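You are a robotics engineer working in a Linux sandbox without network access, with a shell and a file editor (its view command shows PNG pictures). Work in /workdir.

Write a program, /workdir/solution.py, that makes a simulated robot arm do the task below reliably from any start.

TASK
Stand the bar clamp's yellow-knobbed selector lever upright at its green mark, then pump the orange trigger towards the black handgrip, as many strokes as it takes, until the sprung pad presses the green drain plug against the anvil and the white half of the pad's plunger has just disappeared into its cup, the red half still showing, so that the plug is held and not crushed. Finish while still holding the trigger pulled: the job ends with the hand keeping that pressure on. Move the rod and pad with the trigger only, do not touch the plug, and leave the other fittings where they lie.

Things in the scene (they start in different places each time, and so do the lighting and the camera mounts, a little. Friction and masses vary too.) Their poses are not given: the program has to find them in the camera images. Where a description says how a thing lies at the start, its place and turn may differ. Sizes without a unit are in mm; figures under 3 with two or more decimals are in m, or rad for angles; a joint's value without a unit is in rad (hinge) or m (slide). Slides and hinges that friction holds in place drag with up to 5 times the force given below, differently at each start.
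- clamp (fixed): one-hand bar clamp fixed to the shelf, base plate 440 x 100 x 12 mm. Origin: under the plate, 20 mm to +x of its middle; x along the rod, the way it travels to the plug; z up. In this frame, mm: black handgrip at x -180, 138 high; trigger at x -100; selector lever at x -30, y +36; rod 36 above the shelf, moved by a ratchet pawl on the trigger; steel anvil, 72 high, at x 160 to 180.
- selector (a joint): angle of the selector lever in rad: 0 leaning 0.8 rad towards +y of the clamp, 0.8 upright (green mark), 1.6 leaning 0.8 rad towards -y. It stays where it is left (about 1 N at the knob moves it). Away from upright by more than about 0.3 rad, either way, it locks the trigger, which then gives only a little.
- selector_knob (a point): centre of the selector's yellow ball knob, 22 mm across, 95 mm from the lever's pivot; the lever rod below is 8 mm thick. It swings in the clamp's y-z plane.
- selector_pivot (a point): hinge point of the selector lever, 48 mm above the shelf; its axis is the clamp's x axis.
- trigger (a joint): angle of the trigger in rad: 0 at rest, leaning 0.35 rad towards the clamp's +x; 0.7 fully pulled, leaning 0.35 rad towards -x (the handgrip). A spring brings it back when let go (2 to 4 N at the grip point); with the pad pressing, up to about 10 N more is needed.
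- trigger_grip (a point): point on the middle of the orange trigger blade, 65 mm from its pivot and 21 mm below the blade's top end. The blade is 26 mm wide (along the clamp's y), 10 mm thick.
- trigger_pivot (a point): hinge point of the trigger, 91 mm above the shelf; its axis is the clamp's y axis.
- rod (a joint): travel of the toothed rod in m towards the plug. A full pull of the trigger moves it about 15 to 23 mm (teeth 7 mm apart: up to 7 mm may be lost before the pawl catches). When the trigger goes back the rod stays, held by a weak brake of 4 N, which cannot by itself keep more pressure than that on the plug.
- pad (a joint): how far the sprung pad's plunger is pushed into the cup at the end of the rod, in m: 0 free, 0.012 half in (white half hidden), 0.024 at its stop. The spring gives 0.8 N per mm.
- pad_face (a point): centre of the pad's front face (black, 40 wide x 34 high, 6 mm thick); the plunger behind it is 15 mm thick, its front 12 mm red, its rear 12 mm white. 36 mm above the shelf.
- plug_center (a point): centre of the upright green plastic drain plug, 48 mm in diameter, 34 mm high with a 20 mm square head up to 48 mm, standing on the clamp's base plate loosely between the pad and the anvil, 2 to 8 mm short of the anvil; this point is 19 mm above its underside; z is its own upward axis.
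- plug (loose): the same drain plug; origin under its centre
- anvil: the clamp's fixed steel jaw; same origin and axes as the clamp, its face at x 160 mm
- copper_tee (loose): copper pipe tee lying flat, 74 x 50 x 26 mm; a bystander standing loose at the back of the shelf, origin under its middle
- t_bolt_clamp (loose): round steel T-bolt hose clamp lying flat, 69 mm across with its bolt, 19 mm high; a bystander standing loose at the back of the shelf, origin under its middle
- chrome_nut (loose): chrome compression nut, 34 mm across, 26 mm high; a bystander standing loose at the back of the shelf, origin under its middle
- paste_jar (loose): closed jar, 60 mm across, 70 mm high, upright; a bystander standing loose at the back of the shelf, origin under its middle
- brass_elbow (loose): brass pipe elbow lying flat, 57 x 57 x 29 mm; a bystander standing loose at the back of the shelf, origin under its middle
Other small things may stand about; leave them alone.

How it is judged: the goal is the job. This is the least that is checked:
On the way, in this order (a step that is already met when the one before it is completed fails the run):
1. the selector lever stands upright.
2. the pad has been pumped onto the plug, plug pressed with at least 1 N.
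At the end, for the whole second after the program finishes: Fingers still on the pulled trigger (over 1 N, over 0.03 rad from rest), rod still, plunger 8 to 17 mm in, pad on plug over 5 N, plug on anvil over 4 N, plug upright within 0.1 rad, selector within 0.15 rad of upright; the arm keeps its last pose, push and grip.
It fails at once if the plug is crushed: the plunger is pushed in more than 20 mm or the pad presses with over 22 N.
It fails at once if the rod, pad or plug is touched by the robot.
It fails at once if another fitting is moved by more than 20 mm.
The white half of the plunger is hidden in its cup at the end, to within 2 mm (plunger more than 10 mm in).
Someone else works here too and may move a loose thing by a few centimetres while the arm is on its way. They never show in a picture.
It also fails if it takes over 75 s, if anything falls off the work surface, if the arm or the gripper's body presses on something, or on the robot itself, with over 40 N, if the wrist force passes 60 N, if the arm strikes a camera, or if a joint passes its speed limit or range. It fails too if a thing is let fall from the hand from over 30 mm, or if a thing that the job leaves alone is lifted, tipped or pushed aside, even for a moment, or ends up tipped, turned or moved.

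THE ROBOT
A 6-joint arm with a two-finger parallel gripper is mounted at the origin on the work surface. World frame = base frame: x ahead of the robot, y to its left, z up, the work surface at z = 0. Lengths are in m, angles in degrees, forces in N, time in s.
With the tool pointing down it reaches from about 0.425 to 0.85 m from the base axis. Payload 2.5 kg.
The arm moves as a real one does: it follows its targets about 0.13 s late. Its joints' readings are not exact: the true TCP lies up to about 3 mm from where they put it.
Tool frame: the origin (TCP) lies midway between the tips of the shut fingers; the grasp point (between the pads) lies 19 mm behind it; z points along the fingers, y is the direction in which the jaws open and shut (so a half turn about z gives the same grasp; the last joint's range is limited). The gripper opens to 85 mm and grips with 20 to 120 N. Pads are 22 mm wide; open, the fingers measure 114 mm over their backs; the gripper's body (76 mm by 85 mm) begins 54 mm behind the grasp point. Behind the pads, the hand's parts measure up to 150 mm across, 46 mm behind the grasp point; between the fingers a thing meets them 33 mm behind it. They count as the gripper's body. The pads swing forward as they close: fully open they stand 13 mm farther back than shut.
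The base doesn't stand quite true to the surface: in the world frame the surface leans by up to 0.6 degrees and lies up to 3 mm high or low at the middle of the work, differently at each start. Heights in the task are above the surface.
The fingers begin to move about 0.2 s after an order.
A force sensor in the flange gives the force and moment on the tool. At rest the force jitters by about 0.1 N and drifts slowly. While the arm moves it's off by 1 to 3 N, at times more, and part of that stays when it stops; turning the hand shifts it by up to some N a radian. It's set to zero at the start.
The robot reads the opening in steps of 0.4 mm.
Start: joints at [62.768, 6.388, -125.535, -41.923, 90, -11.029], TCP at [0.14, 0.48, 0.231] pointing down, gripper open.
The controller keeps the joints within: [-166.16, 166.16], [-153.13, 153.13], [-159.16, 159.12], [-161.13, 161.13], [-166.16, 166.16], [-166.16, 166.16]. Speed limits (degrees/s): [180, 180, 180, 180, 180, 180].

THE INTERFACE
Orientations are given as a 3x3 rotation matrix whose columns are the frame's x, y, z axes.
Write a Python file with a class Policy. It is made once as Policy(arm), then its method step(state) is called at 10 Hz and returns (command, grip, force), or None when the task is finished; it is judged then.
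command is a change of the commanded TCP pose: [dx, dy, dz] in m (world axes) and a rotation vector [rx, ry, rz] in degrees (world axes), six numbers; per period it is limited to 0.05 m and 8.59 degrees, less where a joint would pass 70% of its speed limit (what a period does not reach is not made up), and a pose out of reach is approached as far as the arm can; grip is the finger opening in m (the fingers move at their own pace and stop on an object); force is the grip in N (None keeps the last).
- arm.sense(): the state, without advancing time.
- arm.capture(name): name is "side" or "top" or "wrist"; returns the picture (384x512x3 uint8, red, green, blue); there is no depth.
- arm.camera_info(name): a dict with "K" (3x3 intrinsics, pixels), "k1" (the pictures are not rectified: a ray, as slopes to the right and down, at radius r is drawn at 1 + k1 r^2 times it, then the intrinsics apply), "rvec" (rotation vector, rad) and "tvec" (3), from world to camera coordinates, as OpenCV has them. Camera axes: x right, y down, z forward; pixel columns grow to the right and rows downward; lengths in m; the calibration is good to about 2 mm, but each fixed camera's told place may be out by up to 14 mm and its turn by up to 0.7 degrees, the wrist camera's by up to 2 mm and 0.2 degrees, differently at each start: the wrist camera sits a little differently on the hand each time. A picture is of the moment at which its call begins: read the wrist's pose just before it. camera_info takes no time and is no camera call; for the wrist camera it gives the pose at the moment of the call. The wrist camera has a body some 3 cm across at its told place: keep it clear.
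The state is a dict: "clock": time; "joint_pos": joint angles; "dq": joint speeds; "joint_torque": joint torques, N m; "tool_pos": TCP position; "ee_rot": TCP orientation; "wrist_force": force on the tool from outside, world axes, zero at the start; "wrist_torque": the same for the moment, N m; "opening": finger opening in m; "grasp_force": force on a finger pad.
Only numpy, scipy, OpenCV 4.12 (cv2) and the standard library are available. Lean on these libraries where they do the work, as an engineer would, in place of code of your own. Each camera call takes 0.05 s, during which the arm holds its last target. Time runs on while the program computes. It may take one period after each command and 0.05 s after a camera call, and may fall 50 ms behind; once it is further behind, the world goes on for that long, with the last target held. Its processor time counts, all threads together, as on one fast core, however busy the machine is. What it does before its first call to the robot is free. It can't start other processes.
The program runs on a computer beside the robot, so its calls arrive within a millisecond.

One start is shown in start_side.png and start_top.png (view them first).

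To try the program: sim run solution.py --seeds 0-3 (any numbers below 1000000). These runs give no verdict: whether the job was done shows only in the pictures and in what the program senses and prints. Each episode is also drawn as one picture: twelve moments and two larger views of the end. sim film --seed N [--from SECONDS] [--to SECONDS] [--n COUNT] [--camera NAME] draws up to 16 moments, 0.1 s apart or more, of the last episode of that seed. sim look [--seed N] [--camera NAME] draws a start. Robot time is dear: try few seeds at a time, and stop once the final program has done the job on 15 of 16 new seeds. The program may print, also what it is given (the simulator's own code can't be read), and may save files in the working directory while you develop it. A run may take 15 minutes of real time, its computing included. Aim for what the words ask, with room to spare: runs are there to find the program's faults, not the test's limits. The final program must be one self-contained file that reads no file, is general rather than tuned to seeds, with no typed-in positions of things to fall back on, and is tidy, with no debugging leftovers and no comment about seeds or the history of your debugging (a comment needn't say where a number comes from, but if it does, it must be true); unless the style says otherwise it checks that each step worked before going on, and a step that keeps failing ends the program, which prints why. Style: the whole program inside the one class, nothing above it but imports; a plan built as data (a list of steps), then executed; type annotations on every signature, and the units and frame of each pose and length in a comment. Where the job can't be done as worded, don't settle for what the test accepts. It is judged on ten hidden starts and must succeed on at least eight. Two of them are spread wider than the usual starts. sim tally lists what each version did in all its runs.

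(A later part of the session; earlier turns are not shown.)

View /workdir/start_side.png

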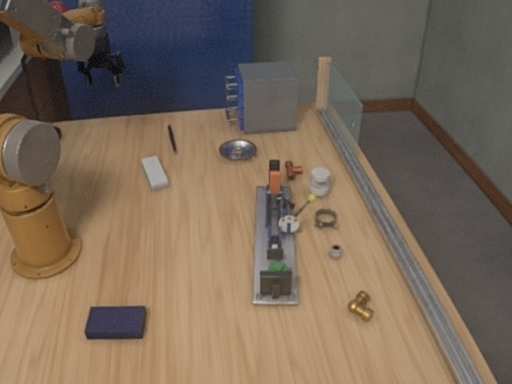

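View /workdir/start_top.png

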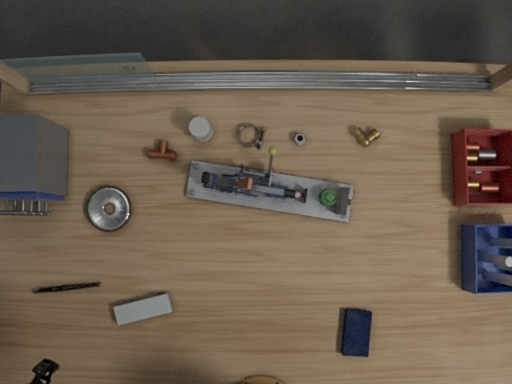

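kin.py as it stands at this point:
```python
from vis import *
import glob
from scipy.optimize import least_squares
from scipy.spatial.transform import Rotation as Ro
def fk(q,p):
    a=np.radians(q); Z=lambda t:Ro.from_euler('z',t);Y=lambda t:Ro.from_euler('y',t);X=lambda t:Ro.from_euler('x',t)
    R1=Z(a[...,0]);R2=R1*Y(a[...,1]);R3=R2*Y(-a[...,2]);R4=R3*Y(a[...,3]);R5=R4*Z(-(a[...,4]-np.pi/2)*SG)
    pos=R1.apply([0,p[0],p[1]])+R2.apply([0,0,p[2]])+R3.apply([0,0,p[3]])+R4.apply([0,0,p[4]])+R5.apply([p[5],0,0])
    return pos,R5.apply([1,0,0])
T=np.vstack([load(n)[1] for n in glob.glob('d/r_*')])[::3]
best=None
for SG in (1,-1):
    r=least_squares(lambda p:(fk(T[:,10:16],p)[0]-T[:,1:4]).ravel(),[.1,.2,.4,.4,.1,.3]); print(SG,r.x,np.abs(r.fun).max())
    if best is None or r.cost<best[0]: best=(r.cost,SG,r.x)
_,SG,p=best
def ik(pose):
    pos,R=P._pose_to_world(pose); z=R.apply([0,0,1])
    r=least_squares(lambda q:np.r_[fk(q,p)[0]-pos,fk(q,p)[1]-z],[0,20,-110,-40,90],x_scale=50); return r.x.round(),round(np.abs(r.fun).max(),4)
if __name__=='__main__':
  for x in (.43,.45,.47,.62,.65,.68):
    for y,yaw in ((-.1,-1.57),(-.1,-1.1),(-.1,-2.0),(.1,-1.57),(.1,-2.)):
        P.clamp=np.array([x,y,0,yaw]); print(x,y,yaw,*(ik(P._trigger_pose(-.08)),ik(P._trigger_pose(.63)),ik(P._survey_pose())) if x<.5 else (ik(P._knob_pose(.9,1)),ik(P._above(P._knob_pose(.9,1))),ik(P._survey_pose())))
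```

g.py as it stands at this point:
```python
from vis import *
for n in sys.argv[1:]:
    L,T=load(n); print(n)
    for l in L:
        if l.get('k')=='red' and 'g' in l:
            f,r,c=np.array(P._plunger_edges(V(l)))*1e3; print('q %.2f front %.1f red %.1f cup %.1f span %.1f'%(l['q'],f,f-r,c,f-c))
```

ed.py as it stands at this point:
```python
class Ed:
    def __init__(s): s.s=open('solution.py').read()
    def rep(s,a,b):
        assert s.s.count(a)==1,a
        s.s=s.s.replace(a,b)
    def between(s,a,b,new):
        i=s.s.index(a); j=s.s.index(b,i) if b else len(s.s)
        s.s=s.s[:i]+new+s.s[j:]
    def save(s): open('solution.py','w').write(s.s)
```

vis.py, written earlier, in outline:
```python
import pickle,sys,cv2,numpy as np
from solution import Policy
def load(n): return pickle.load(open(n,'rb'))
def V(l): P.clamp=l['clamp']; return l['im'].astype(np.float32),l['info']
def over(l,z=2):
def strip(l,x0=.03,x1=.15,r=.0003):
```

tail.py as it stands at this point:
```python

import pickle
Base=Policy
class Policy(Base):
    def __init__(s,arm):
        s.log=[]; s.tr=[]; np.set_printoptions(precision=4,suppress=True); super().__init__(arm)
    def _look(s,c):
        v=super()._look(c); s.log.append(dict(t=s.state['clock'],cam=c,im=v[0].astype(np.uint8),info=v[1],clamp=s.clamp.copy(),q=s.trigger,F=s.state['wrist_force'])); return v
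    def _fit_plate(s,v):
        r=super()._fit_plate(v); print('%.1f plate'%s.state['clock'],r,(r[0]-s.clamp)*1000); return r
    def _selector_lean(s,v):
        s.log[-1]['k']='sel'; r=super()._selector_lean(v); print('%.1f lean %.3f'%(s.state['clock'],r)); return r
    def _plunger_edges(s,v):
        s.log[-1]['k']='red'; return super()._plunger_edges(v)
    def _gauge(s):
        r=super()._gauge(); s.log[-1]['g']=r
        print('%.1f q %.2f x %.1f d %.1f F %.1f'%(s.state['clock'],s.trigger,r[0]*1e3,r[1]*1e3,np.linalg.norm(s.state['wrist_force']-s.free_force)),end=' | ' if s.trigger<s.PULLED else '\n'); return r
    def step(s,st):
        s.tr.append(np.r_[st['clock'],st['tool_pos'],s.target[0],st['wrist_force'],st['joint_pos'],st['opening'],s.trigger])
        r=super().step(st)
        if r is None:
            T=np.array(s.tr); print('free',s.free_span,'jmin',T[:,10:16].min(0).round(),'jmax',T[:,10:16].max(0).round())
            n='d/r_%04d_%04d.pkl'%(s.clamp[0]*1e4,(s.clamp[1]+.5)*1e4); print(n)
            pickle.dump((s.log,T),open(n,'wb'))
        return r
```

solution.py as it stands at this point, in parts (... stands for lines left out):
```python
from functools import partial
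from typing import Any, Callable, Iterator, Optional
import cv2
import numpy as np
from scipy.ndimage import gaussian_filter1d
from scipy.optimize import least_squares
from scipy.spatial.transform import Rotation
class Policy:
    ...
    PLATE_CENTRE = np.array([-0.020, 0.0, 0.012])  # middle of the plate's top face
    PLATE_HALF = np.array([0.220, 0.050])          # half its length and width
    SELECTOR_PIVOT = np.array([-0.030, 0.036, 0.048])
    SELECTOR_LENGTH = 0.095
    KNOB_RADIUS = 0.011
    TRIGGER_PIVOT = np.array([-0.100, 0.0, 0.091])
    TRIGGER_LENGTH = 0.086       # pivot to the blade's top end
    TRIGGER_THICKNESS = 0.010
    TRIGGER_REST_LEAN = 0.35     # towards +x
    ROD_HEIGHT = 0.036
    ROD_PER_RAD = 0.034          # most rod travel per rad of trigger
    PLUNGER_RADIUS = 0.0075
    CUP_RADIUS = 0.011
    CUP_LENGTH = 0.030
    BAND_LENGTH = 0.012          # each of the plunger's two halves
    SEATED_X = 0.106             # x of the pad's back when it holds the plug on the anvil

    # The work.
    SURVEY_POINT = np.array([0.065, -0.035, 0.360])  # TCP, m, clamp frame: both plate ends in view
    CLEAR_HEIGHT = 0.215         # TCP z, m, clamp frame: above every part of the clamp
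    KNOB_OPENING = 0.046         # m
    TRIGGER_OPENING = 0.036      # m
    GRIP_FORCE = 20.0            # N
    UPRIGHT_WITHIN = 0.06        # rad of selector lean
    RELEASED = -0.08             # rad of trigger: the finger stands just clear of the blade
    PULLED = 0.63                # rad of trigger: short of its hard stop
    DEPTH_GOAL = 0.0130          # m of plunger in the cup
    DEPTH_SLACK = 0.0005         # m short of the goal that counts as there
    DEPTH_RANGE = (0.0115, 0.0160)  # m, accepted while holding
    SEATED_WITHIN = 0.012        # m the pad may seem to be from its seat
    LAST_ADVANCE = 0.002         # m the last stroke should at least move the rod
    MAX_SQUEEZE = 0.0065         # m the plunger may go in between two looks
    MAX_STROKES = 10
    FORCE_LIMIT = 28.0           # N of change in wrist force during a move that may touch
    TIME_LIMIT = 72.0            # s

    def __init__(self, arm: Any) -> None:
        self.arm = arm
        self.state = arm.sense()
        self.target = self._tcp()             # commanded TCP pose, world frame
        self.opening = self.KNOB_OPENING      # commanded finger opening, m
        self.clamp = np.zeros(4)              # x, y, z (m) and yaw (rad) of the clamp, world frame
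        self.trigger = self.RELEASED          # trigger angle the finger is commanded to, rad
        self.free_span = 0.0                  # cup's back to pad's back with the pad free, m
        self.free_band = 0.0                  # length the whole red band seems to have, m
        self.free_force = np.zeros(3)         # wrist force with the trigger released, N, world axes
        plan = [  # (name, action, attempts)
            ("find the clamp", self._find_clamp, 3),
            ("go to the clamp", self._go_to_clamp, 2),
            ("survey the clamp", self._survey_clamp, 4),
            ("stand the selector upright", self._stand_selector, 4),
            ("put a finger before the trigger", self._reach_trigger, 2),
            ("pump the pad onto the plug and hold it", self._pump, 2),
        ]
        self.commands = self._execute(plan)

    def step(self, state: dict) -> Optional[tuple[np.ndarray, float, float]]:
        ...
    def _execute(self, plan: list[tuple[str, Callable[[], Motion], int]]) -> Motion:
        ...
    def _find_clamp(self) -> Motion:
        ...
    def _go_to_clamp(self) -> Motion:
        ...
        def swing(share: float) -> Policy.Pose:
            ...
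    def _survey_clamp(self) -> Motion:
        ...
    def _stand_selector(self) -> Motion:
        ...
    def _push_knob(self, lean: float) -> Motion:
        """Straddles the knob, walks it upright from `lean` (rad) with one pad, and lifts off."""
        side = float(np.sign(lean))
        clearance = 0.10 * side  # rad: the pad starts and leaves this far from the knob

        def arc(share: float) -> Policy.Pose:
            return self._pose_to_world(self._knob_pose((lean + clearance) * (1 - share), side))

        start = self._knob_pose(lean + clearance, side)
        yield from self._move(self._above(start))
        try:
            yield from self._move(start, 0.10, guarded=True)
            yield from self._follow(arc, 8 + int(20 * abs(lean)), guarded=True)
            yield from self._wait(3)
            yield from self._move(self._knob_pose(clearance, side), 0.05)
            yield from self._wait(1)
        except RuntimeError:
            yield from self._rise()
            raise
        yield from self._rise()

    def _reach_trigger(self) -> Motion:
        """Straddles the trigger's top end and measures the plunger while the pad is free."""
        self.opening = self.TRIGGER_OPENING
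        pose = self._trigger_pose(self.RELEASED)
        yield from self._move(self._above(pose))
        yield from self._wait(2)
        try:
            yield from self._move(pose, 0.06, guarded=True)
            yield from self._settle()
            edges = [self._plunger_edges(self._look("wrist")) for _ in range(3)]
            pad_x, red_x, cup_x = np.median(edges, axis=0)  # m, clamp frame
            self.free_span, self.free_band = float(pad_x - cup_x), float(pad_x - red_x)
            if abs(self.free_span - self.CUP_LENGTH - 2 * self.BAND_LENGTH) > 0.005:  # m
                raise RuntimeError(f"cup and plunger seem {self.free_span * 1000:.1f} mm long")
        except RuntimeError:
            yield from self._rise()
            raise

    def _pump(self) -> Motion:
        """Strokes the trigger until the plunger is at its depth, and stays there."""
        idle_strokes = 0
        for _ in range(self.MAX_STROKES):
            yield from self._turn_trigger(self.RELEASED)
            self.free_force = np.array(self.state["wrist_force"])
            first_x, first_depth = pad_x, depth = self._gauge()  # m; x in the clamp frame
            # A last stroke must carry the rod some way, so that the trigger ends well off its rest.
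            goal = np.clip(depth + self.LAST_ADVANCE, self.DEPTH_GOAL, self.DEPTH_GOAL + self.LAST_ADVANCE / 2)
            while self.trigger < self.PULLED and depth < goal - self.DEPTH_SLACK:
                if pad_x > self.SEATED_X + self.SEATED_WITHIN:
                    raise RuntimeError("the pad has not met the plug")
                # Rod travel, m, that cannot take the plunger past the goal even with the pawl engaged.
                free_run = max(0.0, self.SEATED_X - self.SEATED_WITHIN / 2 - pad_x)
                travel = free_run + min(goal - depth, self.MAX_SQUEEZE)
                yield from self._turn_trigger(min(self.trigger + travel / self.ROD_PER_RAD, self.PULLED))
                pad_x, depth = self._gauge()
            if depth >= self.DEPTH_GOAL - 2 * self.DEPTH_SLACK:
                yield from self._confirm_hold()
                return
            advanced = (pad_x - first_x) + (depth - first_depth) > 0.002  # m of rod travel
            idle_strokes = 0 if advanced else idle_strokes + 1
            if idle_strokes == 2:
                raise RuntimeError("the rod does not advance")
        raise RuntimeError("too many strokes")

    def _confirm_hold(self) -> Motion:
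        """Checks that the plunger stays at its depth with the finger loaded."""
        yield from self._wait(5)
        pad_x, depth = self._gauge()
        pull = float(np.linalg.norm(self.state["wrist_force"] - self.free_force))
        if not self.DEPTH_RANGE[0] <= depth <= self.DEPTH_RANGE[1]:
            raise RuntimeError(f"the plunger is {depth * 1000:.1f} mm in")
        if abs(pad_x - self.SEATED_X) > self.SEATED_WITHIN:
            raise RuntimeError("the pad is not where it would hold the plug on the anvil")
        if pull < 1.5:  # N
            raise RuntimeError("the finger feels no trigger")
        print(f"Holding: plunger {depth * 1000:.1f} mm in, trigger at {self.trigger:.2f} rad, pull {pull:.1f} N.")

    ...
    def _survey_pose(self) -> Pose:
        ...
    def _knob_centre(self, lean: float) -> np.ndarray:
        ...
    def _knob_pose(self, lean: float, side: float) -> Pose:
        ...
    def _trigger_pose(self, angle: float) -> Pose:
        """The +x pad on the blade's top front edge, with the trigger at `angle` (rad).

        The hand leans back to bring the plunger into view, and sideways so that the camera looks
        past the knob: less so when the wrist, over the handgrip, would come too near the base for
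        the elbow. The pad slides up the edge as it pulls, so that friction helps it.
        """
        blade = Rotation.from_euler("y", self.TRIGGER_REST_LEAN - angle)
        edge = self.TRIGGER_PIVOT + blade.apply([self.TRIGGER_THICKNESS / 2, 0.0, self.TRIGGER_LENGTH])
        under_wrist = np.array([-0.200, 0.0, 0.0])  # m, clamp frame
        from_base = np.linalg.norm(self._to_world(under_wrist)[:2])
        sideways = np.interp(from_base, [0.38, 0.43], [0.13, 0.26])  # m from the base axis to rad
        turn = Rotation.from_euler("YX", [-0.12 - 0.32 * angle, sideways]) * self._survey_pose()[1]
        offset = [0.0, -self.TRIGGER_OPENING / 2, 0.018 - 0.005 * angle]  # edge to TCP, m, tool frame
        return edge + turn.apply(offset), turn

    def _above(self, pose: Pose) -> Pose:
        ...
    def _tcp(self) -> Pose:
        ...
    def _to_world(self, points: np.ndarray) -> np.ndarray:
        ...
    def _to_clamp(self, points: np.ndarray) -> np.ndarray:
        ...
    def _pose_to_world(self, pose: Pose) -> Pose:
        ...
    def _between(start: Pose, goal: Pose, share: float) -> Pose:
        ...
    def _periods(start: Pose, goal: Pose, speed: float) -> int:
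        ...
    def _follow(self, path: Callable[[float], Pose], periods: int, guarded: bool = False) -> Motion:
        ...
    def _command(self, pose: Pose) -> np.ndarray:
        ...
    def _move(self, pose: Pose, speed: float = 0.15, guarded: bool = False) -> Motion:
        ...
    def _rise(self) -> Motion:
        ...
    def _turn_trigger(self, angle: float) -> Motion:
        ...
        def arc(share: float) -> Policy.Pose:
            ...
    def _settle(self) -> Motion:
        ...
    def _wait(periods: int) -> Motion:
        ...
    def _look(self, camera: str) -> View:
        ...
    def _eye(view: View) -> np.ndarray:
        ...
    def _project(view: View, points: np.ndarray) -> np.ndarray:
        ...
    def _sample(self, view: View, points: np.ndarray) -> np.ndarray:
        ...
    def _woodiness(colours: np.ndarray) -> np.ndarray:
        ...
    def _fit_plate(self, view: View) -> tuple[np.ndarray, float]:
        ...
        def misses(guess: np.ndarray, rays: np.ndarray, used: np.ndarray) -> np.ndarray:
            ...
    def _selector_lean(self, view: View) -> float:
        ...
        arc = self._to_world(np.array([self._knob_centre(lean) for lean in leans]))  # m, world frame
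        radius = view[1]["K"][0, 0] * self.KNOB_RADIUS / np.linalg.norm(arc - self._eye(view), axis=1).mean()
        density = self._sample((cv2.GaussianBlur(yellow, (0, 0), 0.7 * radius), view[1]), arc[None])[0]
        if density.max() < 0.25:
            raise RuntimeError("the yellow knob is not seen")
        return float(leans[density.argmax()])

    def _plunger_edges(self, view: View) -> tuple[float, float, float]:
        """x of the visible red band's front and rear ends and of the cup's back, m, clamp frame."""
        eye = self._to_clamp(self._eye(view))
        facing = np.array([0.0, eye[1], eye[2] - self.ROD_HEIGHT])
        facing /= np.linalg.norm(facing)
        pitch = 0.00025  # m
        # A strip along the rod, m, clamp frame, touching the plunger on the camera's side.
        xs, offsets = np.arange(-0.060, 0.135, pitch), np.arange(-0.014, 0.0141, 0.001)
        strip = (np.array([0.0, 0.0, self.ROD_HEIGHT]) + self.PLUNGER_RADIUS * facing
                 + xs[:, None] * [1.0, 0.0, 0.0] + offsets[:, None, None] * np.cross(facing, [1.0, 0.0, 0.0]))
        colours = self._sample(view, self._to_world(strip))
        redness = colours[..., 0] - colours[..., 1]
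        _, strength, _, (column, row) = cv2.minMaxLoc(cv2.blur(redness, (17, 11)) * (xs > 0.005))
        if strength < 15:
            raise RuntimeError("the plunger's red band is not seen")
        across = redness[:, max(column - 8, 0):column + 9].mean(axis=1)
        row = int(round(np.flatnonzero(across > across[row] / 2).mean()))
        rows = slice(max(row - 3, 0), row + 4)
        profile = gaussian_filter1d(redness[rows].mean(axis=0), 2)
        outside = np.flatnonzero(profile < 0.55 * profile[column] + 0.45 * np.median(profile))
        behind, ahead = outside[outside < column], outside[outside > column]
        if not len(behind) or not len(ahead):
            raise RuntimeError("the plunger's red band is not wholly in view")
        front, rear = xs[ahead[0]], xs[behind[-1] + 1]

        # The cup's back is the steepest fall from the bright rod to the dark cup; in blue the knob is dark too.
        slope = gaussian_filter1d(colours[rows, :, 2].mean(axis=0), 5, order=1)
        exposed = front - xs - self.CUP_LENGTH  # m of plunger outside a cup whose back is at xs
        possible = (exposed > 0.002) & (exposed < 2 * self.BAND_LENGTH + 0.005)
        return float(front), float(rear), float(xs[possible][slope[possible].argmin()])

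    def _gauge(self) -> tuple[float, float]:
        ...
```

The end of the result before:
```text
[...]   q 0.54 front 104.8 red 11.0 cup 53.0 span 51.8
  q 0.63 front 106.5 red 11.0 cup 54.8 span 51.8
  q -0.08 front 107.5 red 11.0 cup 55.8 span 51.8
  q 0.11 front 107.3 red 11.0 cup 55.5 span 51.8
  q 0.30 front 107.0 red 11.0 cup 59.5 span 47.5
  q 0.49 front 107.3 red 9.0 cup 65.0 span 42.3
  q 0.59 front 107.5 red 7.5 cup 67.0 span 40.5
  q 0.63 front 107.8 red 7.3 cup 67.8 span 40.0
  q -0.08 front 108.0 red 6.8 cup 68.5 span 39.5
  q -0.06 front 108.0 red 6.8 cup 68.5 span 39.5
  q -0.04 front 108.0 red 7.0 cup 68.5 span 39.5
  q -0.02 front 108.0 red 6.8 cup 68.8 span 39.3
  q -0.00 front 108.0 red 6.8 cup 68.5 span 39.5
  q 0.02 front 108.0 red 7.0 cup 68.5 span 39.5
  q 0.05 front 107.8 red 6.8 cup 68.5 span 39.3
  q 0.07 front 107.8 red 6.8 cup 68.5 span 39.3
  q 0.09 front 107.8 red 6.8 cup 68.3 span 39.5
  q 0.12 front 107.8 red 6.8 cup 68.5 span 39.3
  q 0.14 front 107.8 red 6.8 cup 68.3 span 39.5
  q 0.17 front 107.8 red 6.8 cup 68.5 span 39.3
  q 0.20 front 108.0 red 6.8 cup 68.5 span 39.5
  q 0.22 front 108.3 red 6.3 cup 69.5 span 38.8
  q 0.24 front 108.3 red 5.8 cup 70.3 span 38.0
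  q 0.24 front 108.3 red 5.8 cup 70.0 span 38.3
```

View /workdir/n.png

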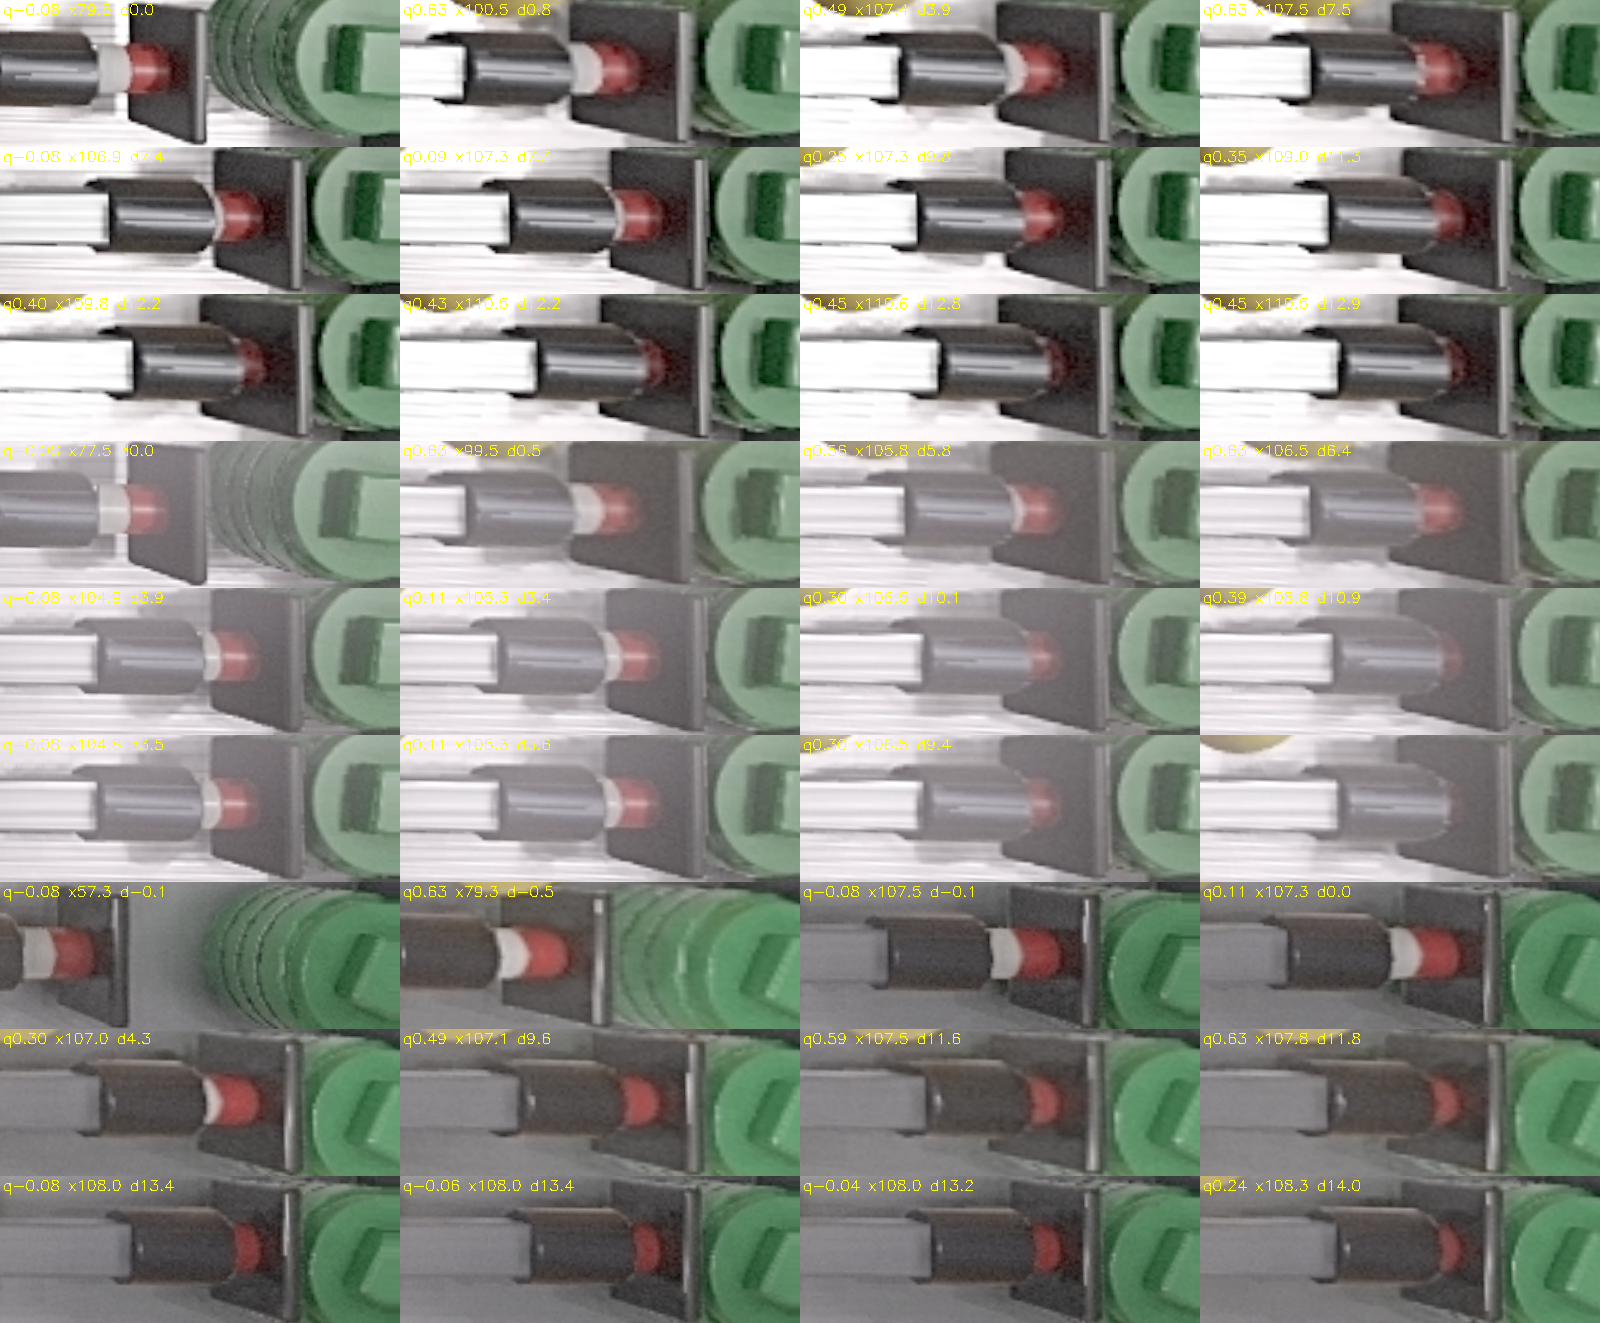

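```bash
cd /workdir; rm -f looks.txt; for s in $(seq 8 67); do echo $s $(sim look --seed $s --camera top | awk '{print $2}') >> looks.txt; done; cat > dist.py <<'E'
from kin import *
info=load('d/r_6061_4406.pkl')[0][0]['info']
for ln in open('looks.txt'):
    s,f=ln.split(); im=cv2.imread(f)[...,::-1].astype(np.float32); P._look=lambda c:(im,info)
    try: list(P._find_clamp())
    except RuntimeError as e: print(s,e); continue
    c=P.clamp; print(s,'x %.3f y %.3f d %.0f'%(c[0],c[1],(np.degrees(c[3])+270)%360-180),'r %.3f'%np.linalg.norm(P._to_world(np.array([-.2,0,0]))[:2]),[ik(P._trigger_pose(q))[0][2] for q in(-.08,.63)],ik(P._above(P._knob_pose(.9,1)))[0][2])
E
python3 dist.py
```

```text
1 [ 0.08558791 -0.06111144  0.39237906  0.23739664  0.27079636 -0.06414054] 0.09227545198085885
-1 [0.09566 0.3138  0.35404 0.30158 0.22698 0.23284] 5.551115123125783e-16
8 x 0.568 y 0.095 d 9 r 0.611 [np.float64(-126.0), np.float64(-120.0)] -73.0
9 x 0.592 y 0.001 d 21 r 0.553 [np.float64(-130.0), np.float64(-131.0)] -70.0
10 x 0.534 y -0.065 d -3 r 0.561 [np.float64(-135.0), np.float64(-131.0)] -83.0
11 x 0.513 y -0.025 d -6 r 0.561 [np.float64(-137.0), np.float64(-130.0)] -90.0
12 x 0.571 y 0.165 d -12 r 0.711 [np.float64(-112.0), np.float64(-96.0)] -75.0
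13 x 0.486 y -0.050 d 3 r 0.499 [np.float64(-146.0), np.float64(-143.0)] -95.0
14 x 0.469 y 0.077 d 27 r 0.456 [np.float64(-151.0), np.float64(-151.0)] -98.0
15 x 0.479 y 0.026 d -18 r 0.582 [np.float64(-137.0), np.float64(-124.0)] -100.0
16 x 0.521 y -0.145 d 3 r 0.514 [np.float64(-139.0), np.float64(-139.0)] -83.0
17 x 0.528 y -0.030 d 9 r 0.524 [np.float64(-139.0), np.float64(-138.0)] -86.0
18 x 0.557 y 0.072 d -24 r 0.687 [np.float64(-117.0), np.float64(-101.0)] -84.0
19 x 0.528 y 0.052 d 24 r 0.505 [np.float64(-141.0), np.float64(-141.0)] -86.0
20 x 0.591 y 0.015 d 3 r 0.619 [np.float64(-123.0), np.float64(-119.0)] -69.0
21 x 0.562 y -0.100 d 6 r 0.550 [np.float64(-132.0), np.float64(-132.0)] -75.0
22 x 0.490 y -0.004 d -15 r 0.574 [np.float64(-138.0), np.float64(-127.0)] -96.0
23 x 0.540 y -0.105 d 0 r 0.548 [np.float64(-135.0), np.float64(-133.0)] -80.0
24 x 0.416 y -0.095 d 3 r 0.419 [np.float64(-159.0), np.float64(-157.0)] -108.0
25 x 0.497 y 0.005 d 6 r 0.518 [np.float64(-143.0), np.float64(-139.0)] -93.0
26 x 0.474 y -0.065 d -3 r 0.503 [np.float64(-146.0), np.float64(-142.0)] -97.0
27 x 0.489 y 0.142 d 27 r 0.511 [np.float64(-143.0), np.float64(-140.0)] -90.0
28 x 0.449 y 0.130 d 12 r 0.522 [np.float64(-145.0), np.float64(-138.0)] -100.0
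29 x 0.520 y -0.095 d 0 r 0.530 [np.float64(-139.0), np.float64(-137.0)] -86.0
30 x 0.541 y 0.091 d 18 r 0.556 [np.float64(-134.0), np.float64(-132.0)] -81.0
31 x 0.530 y -0.094 d -15 r 0.590 [np.float64(-132.0), np.float64(-124.0)] -84.0
32 x 0.529 y 0.115 d 12 r 0.578 [np.float64(-133.0), np.float64(-127.0)] -83.0
33 x 0.599 y 0.065 d -3 r 0.664 [np.float64(-117.0), np.float64(-109.0)] -67.0
34 x 0.594 y 0.052 d 27 r 0.554 [np.float64(-129.0), np.float64(-131.0)] -69.0
35 x 0.536 y -0.150 d 3 r 0.528 [np.float64(-136.0), np.float64(-137.0)] -79.0
36 x 0.433 y 0.006 d -21 r 0.540 [np.float64(-146.0), np.float64(-132.0)] -109.0
37 x 0.555 y 0.026 d -15 r 0.645 [np.float64(-124.0), np.float64(-112.0)] -82.0
38 x 0.579 y 0.046 d -18 r 0.683 [np.float64(-117.0), np.float64(-103.0)] -76.0
39 x 0.443 y 0.060 d -6 r 0.531 [np.float64(-146.0), np.float64(-135.0)] -105.0
40 x 0.589 y 0.017 d 27 r 0.535 [np.float64(-131.0), np.float64(-135.0)] -72.0
41 x 0.483 y 0.074 d 39 r 0.424 [np.float64(-152.0), np.float64(-156.0)] -97.0
42 x 0.616 y 0.110 d 3 r 0.680 [np.float64(-113.0), np.float64(-105.0)] -59.0
43 x 0.524 y -0.030 d 12 r 0.510 [np.float64(-141.0), np.float64(-140.0)] -87.0
44 x 0.502 y 0.115 d -9 r 0.618 [np.float64(-130.0), np.float64(-117.0)] -92.0
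45 x 0.516 y 0.050 d 3 r 0.564 [np.float64(-136.0), np.float64(-130.0)] -88.0
46 x 0.489 y -0.130 d -3 r 0.504 [np.float64(-144.0), np.float64(-142.0)] -91.0
47 x 0.460 y -0.129 d -15 r 0.516 [np.float64(-145.0), np.float64(-139.0)] -97.0
48 x 0.570 y -0.069 d -15 r 0.634 [np.float64(-123.0), np.float64(-115.0)] -75.0
49 x 0.508 y -0.015 d 9 r 0.511 [np.float64(-143.0), np.float64(-140.0)] -90.0
50 x 0.618 y -0.050 d 9 r 0.605 [np.float64(-122.0), np.float64(-121.0)] -60.0
51 x 0.577 y -0.035 d -9 r 0.630 [np.float64(-124.0), np.float64(-116.0)] -73.0
52 x 0.436 y 0.016 d 18 r 0.427 [np.float64(-158.0), np.float64(-156.0)] -106.0
53 x 0.473 y 0.097 d 24 r 0.481 [np.float64(-148.0), np.float64(-146.0)] -96.0
54 x 0.440 y 0.120 d 0 r 0.544 [np.float64(-144.0), np.float64(-132.0)] -104.0
55 x 0.491 y -0.014 d 18 r 0.464 [np.float64(-149.0), np.float64(-149.0)] -95.0
56 x 0.554 y 0.015 d -3 r 0.604 [np.float64(-129.0), np.float64(-122.0)] -80.0
57 x 0.449 y 0.080 d 12 r 0.492 [np.float64(-150.0), np.float64(-144.0)] -102.0
58 x 0.535 y 0.061 d 15 r 0.546 [np.float64(-136.0), np.float64(-134.0)] -83.0
59 x 0.516 y -0.045 d -12 r 0.578 [np.float64(-135.0), np.float64(-127.0)] -89.0
60 x 0.502 y 0.061 d 21 r 0.497 [np.float64(-144.0), np.float64(-143.0)] -91.0
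61 x 0.426 y -0.103 d -27 r 0.522 [np.float64(-148.0), np.float64(-137.0)] -107.0
62 x 0.562 y 0.060 d 6 r 0.600 [np.float64(-128.0), np.float64(-123.0)] -76.0
63 x 0.497 y 0.075 d -9 r 0.594 [np.float64(-134.0), np.float64(-122.0)] -94.0
64 x 0.555 y -0.017 d 30 r 0.481 [np.float64(-140.0), np.float64(-145.0)] -82.0
65 x 0.545 y 0.181 d 15 r 0.619 [np.float64(-125.0), np.float64(-119.0)] -74.0
66 x 0.486 y -0.185 d -12 r 0.528 [np.float64(-140.0), np.float64(-137.0)] -88.0
67 x 0.571 y 0.093 d 33 r 0.531 [np.float64(-133.0), np.float64(-136.0)] -74.0
```

```bash
cd /workdir; cp solution.py v1.py; python3 - <<'E' && cat > g.py <<'F' && python3 g.py
from ed import Ed
e=Ed()
e.between('    PLUNGER_RADIUS =','    # The work.','''    PLUNGER_RADIUS = 0.0075
    FREE_SPAN = 0.042            # cup's back to the red band's start, with the pad free
    COVERED_SPAN = 0.035         # the most it can seem once the cup's rim hides the white half
    CONTACT_X = 0.055            # x the cup's back seems to have as the pad meets a plug on the anvil

''')
e.between('    SEATED_WITHIN =','    MAX_STROKES','''    CONTACT_WITHIN = 0.004       # m the contact may be found from CONTACT_X
    CONTACT_DEPTH = 0.002        # m of plunger travel that proves contact
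    LAST_ADVANCE = 0.002         # m the last stroke should at least move the rod
    MAX_SQUEEZE = 0.005          # m the plunger may go in between two looks
''')
e.between('        self.free_span = 0.0','        self.free_force','''        self.free_span = self.FREE_SPAN       # FREE_SPAN as measured in this light, m
        self.rod_offset = 0.0                 # how far beside its expected line the rod is seen, m
        self.contact_x: Optional[float] = None  # x of the cup's back at first contact, m, clamp frame
''')
e.between('            edges = [self._plunger_edges','        except RuntimeError:','''            self.rod_offset = self._find_rod(self._look("wrist"))
            cup_x, red_x = self._plunger_edges(3)
            self.free_span = red_x - cup_x
            if not abs(self.free_span - self.FREE_SPAN) < 0.004:  # m
                raise RuntimeError("the plunger's white half is not seen whole")
''')
e.between('            first_x, first_depth','            idle_strokes = 0 if','''            cup_x, depth = self._gauge()
            first_x = cup_x
            # A last stroke must carry the rod some way, so that the trigger ends well off its rest.
            goal = np.clip(depth + self.LAST_ADVANCE, self.DEPTH_GOAL, self.DEPTH_RANGE[1] - self.DEPTH_SLACK)
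            while self.trigger < self.PULLED and depth < goal - self.DEPTH_SLACK:
                if self.contact_x is None and cup_x > self.CONTACT_X + 2 * self.CONTACT_WITHIN:
                    raise RuntimeError("the pad has not met the plug")
                # Rod travel, m, that cannot take the plunger past the goal even with the pawl engaged.
                free_run = max(0.0, self.CONTACT_X - self.CONTACT_WITHIN - cup_x)
                travel = free_run + min(goal - depth, self.MAX_SQUEEZE)
                yield from self._turn_trigger(min(self.trigger + travel / self.ROD_PER_RAD, self.PULLED))
                cup_x, depth = self._gauge()
            if depth >= self.DEPTH_GOAL - 2 * self.DEPTH_SLACK:
                yield from self._confirm_hold()
                return
            advanced = cup_x - first_x > 0.002  # m
''')
e.rep('''        pad_x, depth = self._gauge()
        pull''','''        _, depth = self._gauge()
        pull''')
e.between('        if abs(pad_x - self.SEATED_X)','        if pull < 1.5','')
e.rep('[0.38, 0.43], [0.13, 0.26]','[0.40, 0.48], [0.10, 0.26]')
e.between('    def _plunger_edges',None,'''    def _rod_strip(self, view: View, xs: np.ndarray, offsets: np.ndarray) -> np.ndarray:
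        """Colours (offsets, xs, 3) on a strip that touches the plunger on the camera's side.

        `xs` run along the rod in the clamp frame and `offsets` across it, both in m.
        """
        axis = np.array([0.0, 0.0, self.ROD_HEIGHT])
        facing = (self._to_clamp(self._eye(view)) - axis) * [0.0, 1.0, 1.0]
        facing /= np.linalg.norm(facing)
        along = np.array([1.0, 0.0, 0.0])
        strip = (axis + self.PLUNGER_RADIUS * facing
                 + xs[:, None] * along + offsets[:, None, None] * np.cross(facing, along))
        return self._sample(view, self._to_world(strip))

    def _find_rod(self, view: View) -> float:
        """The offset across the rod's strip, m, at which the red band's middle is seen."""
        xs, offsets = np.arange(0.005, 0.135, 0.001), np.arange(-0.016, 0.0161, 0.001)  # m, clamp frame
        red, green, _ = np.moveaxis(self._rod_strip(view, xs, offsets), -1, 0)
        redness = cv2.blur(red - green, (7, 3))
        across = redness[:, redness.mean(axis=0).argmax()]
        if across.max() < self.LEAST_REDNESS:
            raise RuntimeError("the plunger's red band is not seen")
        return float(offsets[across > across.max() / 2].mean())

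    def _plunger_edges(self, looks: int) -> tuple[float, float]:
        """x of the cup's back and of the start of the visible red (NaN if too dim), m, clamp frame."""
        xs = np.arange(-0.060, 0.135, 0.00025)                    # m, clamp frame
        offsets = self.rod_offset + np.linspace(-0.003, 0.003, 7)  # m
        strips = [self._rod_strip(self._look("wrist"), xs, offsets) for _ in range(looks)]
        red, green, blue = np.mean(strips, axis=(0, 1)).T

        redness = gaussian_filter1d(red - green, 2)
        redness -= np.median(redness)
        peak = np.argmax(gaussian_filter1d(redness, 6) * (xs > 0.005))
        red_x = np.nan
        if redness[peak] > self.LEAST_REDNESS:
            red_x = xs[:peak][redness[:peak] < redness[peak] / 2].max(initial=xs[0])

        if self.contact_x is not None:
            low, high = self.contact_x - 0.005, self.contact_x + 0.022  # m, clamp frame
        elif np.isfinite(red_x):
            low, high = red_x - 0.048, red_x - 0.030                    # m, clamp frame
        else:
            raise RuntimeError("the plunger's red band is not seen")
        # The cup's back is the steepest fall from the bright rod to the dark cup; in blue the knob is dark too.
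        fall = -gaussian_filter1d(np.log(blue + 20), 5, order=1) * (xs > low) * (xs < high)
        if fall.max() <= 0:
            raise RuntimeError("the cup is not seen")
        return float(xs[fall.argmax()]), float(red_x)

    def _gauge(self) -> tuple[float, float]:
        """x of the cup's back (clamp frame) and the plunger's depth in the cup, both in m.

        The white half's first shortening tells where the pad met the plug. From there on the depth
        is the cup's own travel, since the last of the red may lie dark in the pad's shadow.
        """
        cup_x, red_x = self._plunger_edges(2)
        if self.contact_x is None:
            depth = self.free_span - (red_x - cup_x)
            if depth < self.CONTACT_DEPTH or cup_x - depth < self.CONTACT_X - self.CONTACT_WITHIN:
                return cup_x, min(depth, self.CONTACT_DEPTH)
            self.contact_x = min(cup_x - depth, self.CONTACT_X + self.CONTACT_WITHIN)
        if red_x > self.contact_x + self.free_span + 0.003:  # m; the rim covers red: a second sign of the cup
            cup_x = max(cup_x, red_x - self.COVERED_SPAN)
        return cup_x, cup_x - self.contact_x
''')
e.rep('''    MAX_STROKES = 10
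''','''    MAX_STROKES = 10
    LEAST_REDNESS = 12.0         # grey levels of red over green that count as the red band
''')
e.save()
t=open('tail.py').read()
t=t.replace('''    def _plunger_edges(s,v):
        s.log[-1]['k']='red'; return super()._plunger_edges(v)''','''    def _plunger_edges(s,n):
        r=super()._plunger_edges(n)
        for l in s.log[-n:]: l['k']='red'
        return r''').replace("s.free_span,","s.free_span,s.contact_x,s.rod_offset,")
open('tail.py','w').write(t)
E
from vis import *
import glob
for n in sorted(glob.glob('d/r_*')):
    if '6088' in n: continue
    L,T=load(n); R=[i for i,l in enumerate(L) if l.get('k')=='red']
    if not R: continue
    P.contact_x=None; P.rod_offset=P._find_rod(V(L[R[0]])); it=iter(R[:3]); P._look=lambda c:V(L[next(it)])
    c,r=P._plunger_edges(3); P.free_span=r-c; print(n,'off %.1f span %.1f'%(P.rod_offset*1e3,P.free_span*1e3)); out=''
    G=[i for i in R if 'g' in L[i]]
    if R[-1] not in G: G.append(R[-1])
    for i in G:
        it=iter([i-1,i]*2 if 'g' in L[i] else [i]*4); c0,r=P._plunger_edges(2); c,d=P._gauge(); out+='[%.2f %.1f %.1f|%.1f%s] '%(L[i]['q'],c*1e3,(r-c0)*1e3,d*1e3,'*' if c!=c0 else '')
    print('  ',out,'contact %.1f'%(P.contact_x*1e3))
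F
```

```text
d/r_4738_4211.pkl off 0.0 span 41.0
   [-0.08 7.0 41.0|0.0] [0.63 26.8 40.5|0.5] [-0.08 27.5 40.8|0.3] [0.63 40.5 40.8|0.3] [-0.08 41.3 41.0|0.0] [0.48 51.0 40.5|0.5] [0.63 54.3 40.8|0.3] [-0.08 55.3 40.8|0.3] [0.29 58.5 37.0|4.0] [0.55 65.8 32.8|11.3] [0.60 67.0 32.5|12.5] [0.63 67.5 32.5|13.0] [0.63 67.5 32.5|13.0]  contact 54.5
d/r_4790_5253.pkl off -0.5 span 40.8
   [-0.08 5.3 40.8|0.0] [0.63 27.0 40.8|0.0] [-0.08 27.8 41.0|-0.3] [0.63 41.0 40.5|0.3] [-0.08 42.0 40.8|0.0] [0.28 45.5 40.8|0.0] [0.54 53.0 40.3|0.5] [0.63 54.8 40.0|0.8] [-0.08 55.8 40.3|0.5] [0.11 55.5 40.3|0.5] [0.30 59.5 36.0|4.8] [0.49 65.0 32.8|10.3] [0.59 67.0 32.5|12.3] [0.63 67.8 32.3|13.0] [-0.08 68.8 32.0|14.0] [-0.06 68.5 32.3|13.8] [-0.04 68.5 32.3|13.8] [-0.02 68.8 32.0|14.0] [-0.00 68.5 32.3|13.8] [0.02 68.5 32.3|13.8] [0.05 68.5 32.0|13.8] [0.07 68.5 32.0|13.8] [0.09 68.3 32.3|13.5] [0.12 68.5 32.0|13.8] [0.14 68.5 32.0|13.8] [0.17 68.5 32.0|13.8] [0.20 68.8 32.0|14.0] [0.22 69.5 32.0|14.8] [0.24 70.3 31.8|15.5] [0.24 70.0 32.0|15.3]  contact 54.8
d/r_4825_4502.pkl off -0.5 span 40.5
   [-0.08 33.3 40.8|-0.3] [0.54 53.3 40.3|0.3] [0.63 55.3 40.0|0.5] [-0.08 55.3 40.5|0.0] [0.11 55.3 40.3|0.3] [0.30 59.8 35.8|4.8] [0.49 65.3 32.8|10.3] [0.58 67.3 32.5|12.3] [0.60 67.8 32.3|12.8] [0.62 68.0 32.3|13.0] [0.63 68.3 32.3|13.3] [0.63 68.3 32.3|13.3]  contact 55.0
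d/r_5076_5260.pkl off 1.5 span 40.8
   [-0.08 19.8 40.8|0.0] [0.63 41.3 40.3|0.5] [-0.08 41.8 40.8|0.0] [0.28 45.5 40.5|0.3] [0.54 52.8 40.5|0.3] [0.63 55.0 39.8|1.0] [-0.08 55.5 40.0|0.8] [0.11 55.5 40.0|0.8] [0.30 59.8 35.5|5.3] [0.49 65.3 32.3|10.8] [0.56 66.8 32.3|12.3] [0.58 67.0 32.3|12.5] [0.60 67.3 32.3|12.8] [0.62 67.5 32.3|13.0] [0.62 67.5 32.5|13.0]  contact 54.5
d/r_5109_3633.pkl off 0.5 span 41.3
   [-0.08 27.5 41.3|0.0] [0.63 49.3 40.5|0.8] [-0.08 48.5 41.3|0.0] [0.11 48.8 41.0|0.3] [0.30 53.3 40.8|0.5] [0.49 59.3 37.5|3.8] [0.63 62.8 34.0|7.3] [-0.08 62.0 34.8|6.5] [0.09 62.3 34.5|6.8] [0.25 64.8 32.5|9.3] [0.35 68.0 32.5|12.5] [0.40 69.5 32.8|14.0] [0.43 70.5 32.5|15.0] [0.45 71.3 32.3|15.8] [0.45 71.3 32.3|15.8]  contact 55.5
d/r_5159_5397.pkl off 0.5 span 40.8
   [-0.08 6.0 40.8|0.0] [0.63 26.5 40.3|0.5] [-0.08 26.5 40.8|0.0] [0.63 40.3 40.5|0.3] [-0.08 40.5 40.5|0.3] [0.32 45.5 40.5|0.3] [0.58 53.3 40.3|0.5] [0.63 54.0 40.5|0.3] [-0.08 54.3 40.8|0.0] [0.11 54.3 40.8|0.0] [0.30 58.5 36.5|4.3] [0.49 64.0 33.0|9.8] [0.60 66.8 32.5|12.5] [0.62 67.0 32.8|12.8] [0.62 67.0 32.8|12.8]  contact 54.3
d/r_5224_3850.pkl off 0.5 span 41.3
   [-0.08 6.3 41.0|0.3] [0.63 26.5 40.5|0.8] [-0.08 27.0 41.0|0.3] [0.63 40.5 40.5|0.8] [-0.08 41.0 40.8|0.5] [0.30 45.5 40.5|0.8] [0.57 53.3 40.3|1.0] [0.63 54.5 40.5|0.8] [-0.08 55.0 40.8|0.5] [0.11 55.0 40.8|0.5] [0.30 59.0 36.8|4.5] [0.49 64.5 33.0|10.0] [0.57 66.3 32.8|11.8] [0.59 66.8 32.8|12.3] [0.59 66.8 32.8|12.3]  contact 54.5
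d/r_5304_4254.pkl off 0.5 span 41.5
   [-0.08 19.8 41.5|0.0] [0.63 42.5 41.3|0.3] [-0.08 41.8 41.5|0.0] [0.26 45.0 41.5|0.0] [0.52 53.5 41.3|0.3] [0.63 56.5 41.3|0.3] [-0.08 55.8 41.5|0.0] [0.11 56.0 41.3|0.3] [0.30 60.3 37.5|4.0] [0.49 66.5 33.3|10.3] [0.59 68.8 33.3|12.5] [0.62 69.8 33.0|13.5] [0.63 69.8 33.0|13.5] [0.63 69.8 33.0|13.5]  contact 56.3
d/r_6060_4322.pkl off 0.5 span 41.8
   [-0.08 26.8 41.8|0.0] [0.63 49.3 40.8|1.0] [-0.08 48.3 41.5|0.3] [0.15 48.3 41.8|0.0] [0.36 55.3 40.8|1.0] [0.56 60.8 35.8|6.0] [0.63 62.3 34.3|7.5] [-0.08 58.3 37.8|3.5] [0.11 58.5 37.5|3.8] [0.30 66.0 33.0|11.3] [0.39 69.0 33.0|14.3] [-0.08 57.8 38.3|3.0] [0.11 58.5 37.5|3.8] [0.30 65.0 34.0|10.3] [0.41 69.8 33.0|15.0] [0.45 71.0 nan|16.3]  contact 54.8
d/r_6061_4406.pkl off 0.5 span 41.3
   [-0.08 20.3 41.0|0.3] [0.63 41.3 40.8|0.5] [-0.08 42.0 41.0|0.3] [0.46 57.8 37.3|4.0] [0.63 61.3 33.5|7.5] [-0.08 62.0 34.0|8.3] [0.09 62.0 33.8|8.3] [0.24 64.3 33.0|10.5] [0.34 67.3 32.5|13.5] [0.36 68.0 32.3|14.3] [0.36 68.0 32.3|14.3]  contact 53.8
```

```bash
cd /workdir; cat solution.py tail.py > dev.py && for s in 104 24 41 52; do sim run dev.py --seeds $s; done
```

```text
seed 104: ran (31.23 s, 0.08 s of it while the program computed)
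  peaks (forces smoothed over 0.04 s; joint_speed as a share of its limit): {'wrist_N': 9.07, 'joint_speed': 0.37}
  printed:
    4.0 plate (array([ 0.6062, -0.0677, -0.0038, -2.2737]), 0.625) [ 13.8207  -7.1089  -3.8266 -22.2391]
    4.7 plate (array([ 0.6061, -0.0678, -0.0037, -2.2738]), 0.6666666666666666) [-0.1185 -0.1519  0.0771 -0.0843]
    7.2 lean 0.645
    12.9 lean 0.030
    17.6 q -0.08 x 26.8 d 0.0 F 0.0 | 19.8 q 0.63 x 49.3 d 1.0 F 5.8
    21.3 q -0.08 x 48.3 d 0.3 F 0.0 | 22.3 q 0.15 x 48.3 d 0.0 F 2.2 | 23.3 q 0.38 x 55.8 d 1.5 F 4.7 | 24.1 q 0.52 x 60.0 d 5.5 F 7.2 | 24.8 q 0.63 x 62.3 d 7.8 F 8.8
    26.3 q -0.08 x 58.0 d 3.5 F 0.0 | 27.1 q 0.07 x 58.8 d 4.3 F 2.3 | 27.9 q 0.21 x 63.0 d 8.5 F 7.3 | 28.7 q 0.35 x 66.3 d 11.8 F 9.0 | 29.2 q 0.38 x 68.8 d 14.3 F 9.1 | 29.8 q 0.38 x 68.5 d 14.0 F 9.1 | Holding: plunger 14.0 mm in, trigger at 0.38 rad, pull 9.1 N.
    free 0.04175000000000004 0.054500000000000104 0.0005000000000000143 jmin [ -20.    0. -126.  -66.   66.  -11.] jmax [ 63.  48. -79. -14. 102. 114.]
    d/r_6061_4321.pkl
seed 104 drawn, picture: /workdir/pics/film_28_104.png
1 run
seed 24: ran (26.84 s, 0.09 s of it while the program computed)
  peaks (forces smoothed over 0.04 s; joint_speed as a share of its limit): {'wrist_N': 13.13, 'joint_speed': 0.4}
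  printed:
    3.8 plate (array([ 0.4336, -0.092 , -0.0012, -1.4751]), 0.625) [ 11.5513 -12.1403  -1.2386  -8.9834]
    4.6 plate (array([ 0.4336, -0.0919, -0.0015, -1.4748]), 0.7083333333333334) [-0.078   0.0808 -0.2301  0.3097]
    7.1 lean 0.585
    12.6 lean 0.045
    17.3 q -0.08 x 27.8 d 0.0 F 0.0 | 19.5 q 0.63 x 48.8 d 0.5 F 12.6
    21.0 q -0.08 x 50.0 d 0.3 F 0.0 | 21.9 q 0.10 x 53.8 d 0.5 F 9.4 | 22.7 q 0.24 x 58.8 d 4.8 F 10.5 | 23.5 q 0.39 x 62.8 d 8.8 F 11.2 | 24.3 q 0.52 x 65.8 d 11.8 F 11.3 | 24.8 q 0.55 x 66.5 d 12.5 F 12.6 | 25.4 q 0.55 x 66.5 d 12.5 F 11.9 | Holding: plunger 12.5 mm in, trigger at 0.55 rad, pull 11.9 N.
    free 0.040750000000000036 0.054000000000000103 1.3877787807814457e-17 jmin [ -34.  -19. -154.  -99.   72.  -40.] jmax [  63.   27. -112.  -11.   98.   66.]
    d/r_4335_4080.pkl
seed 24 drawn, picture: /workdir/pics/film_29_24.png
1 run
seed 41: ran (35.33 s, 0.08 s of it while the program computed)
  peaks (forces smoothed over 0.04 s; joint_speed as a share of its limit): {'wrist_N': 12.44, 'joint_speed': 0.39}
  printed:
    3.6 plate (array([ 0.4759,  0.0531,  0.0001, -0.8636]), 0.6666666666666666) [13.2808 -6.3238  0.0516 26.5007]
    4.4 plate (array([ 0.4756,  0.0531, -0.0002, -0.8638]), 0.5833333333333334) [-0.2553 -0.0305 -0.2574 -0.2099]
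    6.9 lean 0.640
    12.6 lean 0.020
    17.3 q -0.08 x 3.0 d -0.5 F 0.0 | 19.5 q 0.63 x 24.8 d 0.5 F 8.9
    21.0 q -0.08 x 24.3 d 0.0 F 0.0 | 23.2 q 0.63 x 38.8 d 0.5 F 8.1
    24.7 q -0.08 x 38.8 d 0.3 F 0.0 | 26.4 q 0.43 x 47.3 d 0.5 F 9.4 | 27.4 q 0.63 x 53.0 d 0.8 F 9.2
    28.9 q -0.08 x 52.8 d 0.3 F 0.0 | 29.7 q 0.07 x 53.0 d 0.5 F 3.3 | 30.5 q 0.21 x 53.8 d 0.8 F 9.5 | 31.3 q 0.36 x 59.0 d 5.5 F 11.6 | 32.1 q 0.51 x 63.8 d 10.3 F 11.9 | 32.8 q 0.59 x 65.5 d 12.0 F 11.9 | 33.3 q 0.62 x 66.3 d 12.8 F 10.9 | 33.9 q 0.62 x 66.3 d 12.8 F 10.9 | Holding: plunger 12.8 mm in, trigger at 0.62 rad, pull 10.9 N.
    free 0.04200000000000004 0.0535000000000001 1.3877787807814457e-17 jmin [ -13.   -9. -156. -109.   76.  -54.] jmax [  63.   30. -105.  -14.   96.   54.]
    d/r_4756_5531.pkl
seed 41 drawn, picture: /workdir/pics/film_30_41.png
1 run
seed 52: ran (35.73 s, 0.08 s of it while the program computed)
  peaks (forces smoothed over 0.04 s; joint_speed as a share of its limit): {'wrist_N': 11.77, 'joint_speed': 0.4}
  printed:
    3.8 plate (array([ 0.4479, -0.0108, -0.003 , -1.2591]), 0.625) [-8.249  18.2045 -2.964  -2.4839]
    4.6 plate (array([ 0.448 , -0.0106, -0.003 , -1.2581]), 0.6666666666666666) [0.0504 0.207  0.0126 1.0072]
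    7.1 lean 0.795
    13.2 lean 0.025
    17.9 q -0.08 x 6.3 d 0.3 F 0.0 | 20.1 q 0.63 x 27.5 d 1.3 F 12.1
    21.6 q -0.08 x 27.3 d 0.5 F 0.0 | 23.8 q 0.63 x 41.3 d 1.0 F 11.8
    25.3 q -0.08 x 41.3 d 0.5 F 0.0 | 26.8 q 0.35 x 47.5 d 0.8 F 8.6 | 27.9 q 0.60 x 54.5 d 1.3 F 9.2 | 28.4 q 0.63 x 55.0 d 1.5 F 12.0
    29.9 q -0.08 x 54.8 d 0.5 F 0.0 | 30.7 q 0.07 x 55.0 d 0.8 F 2.3 | 31.5 q 0.21 x 56.3 d 2.3 F 9.3 | 32.3 q 0.36 x 61.5 d 7.5 F 11.2 | 33.1 q 0.51 x 65.5 d 11.5 F 11.6 | 33.7 q 0.55 x 66.5 d 12.5 F 11.6 | 34.3 q 0.55 x 66.5 d 12.5 F 11.6 | Holding: plunger 12.5 mm in, trigger at 0.55 rad, pull 11.6 N.
    free 0.04125000000000004 0.054000000000000103 1.3877787807814457e-17 jmin [ -25.  -15. -154. -101.   72.  -43.] jmax [  63.   31. -105.  -13.   97.   66.]
    d/r_4479_4893.pkl
seed 52 drawn, picture: /workdir/pics/film_31_52.png
1 run
```

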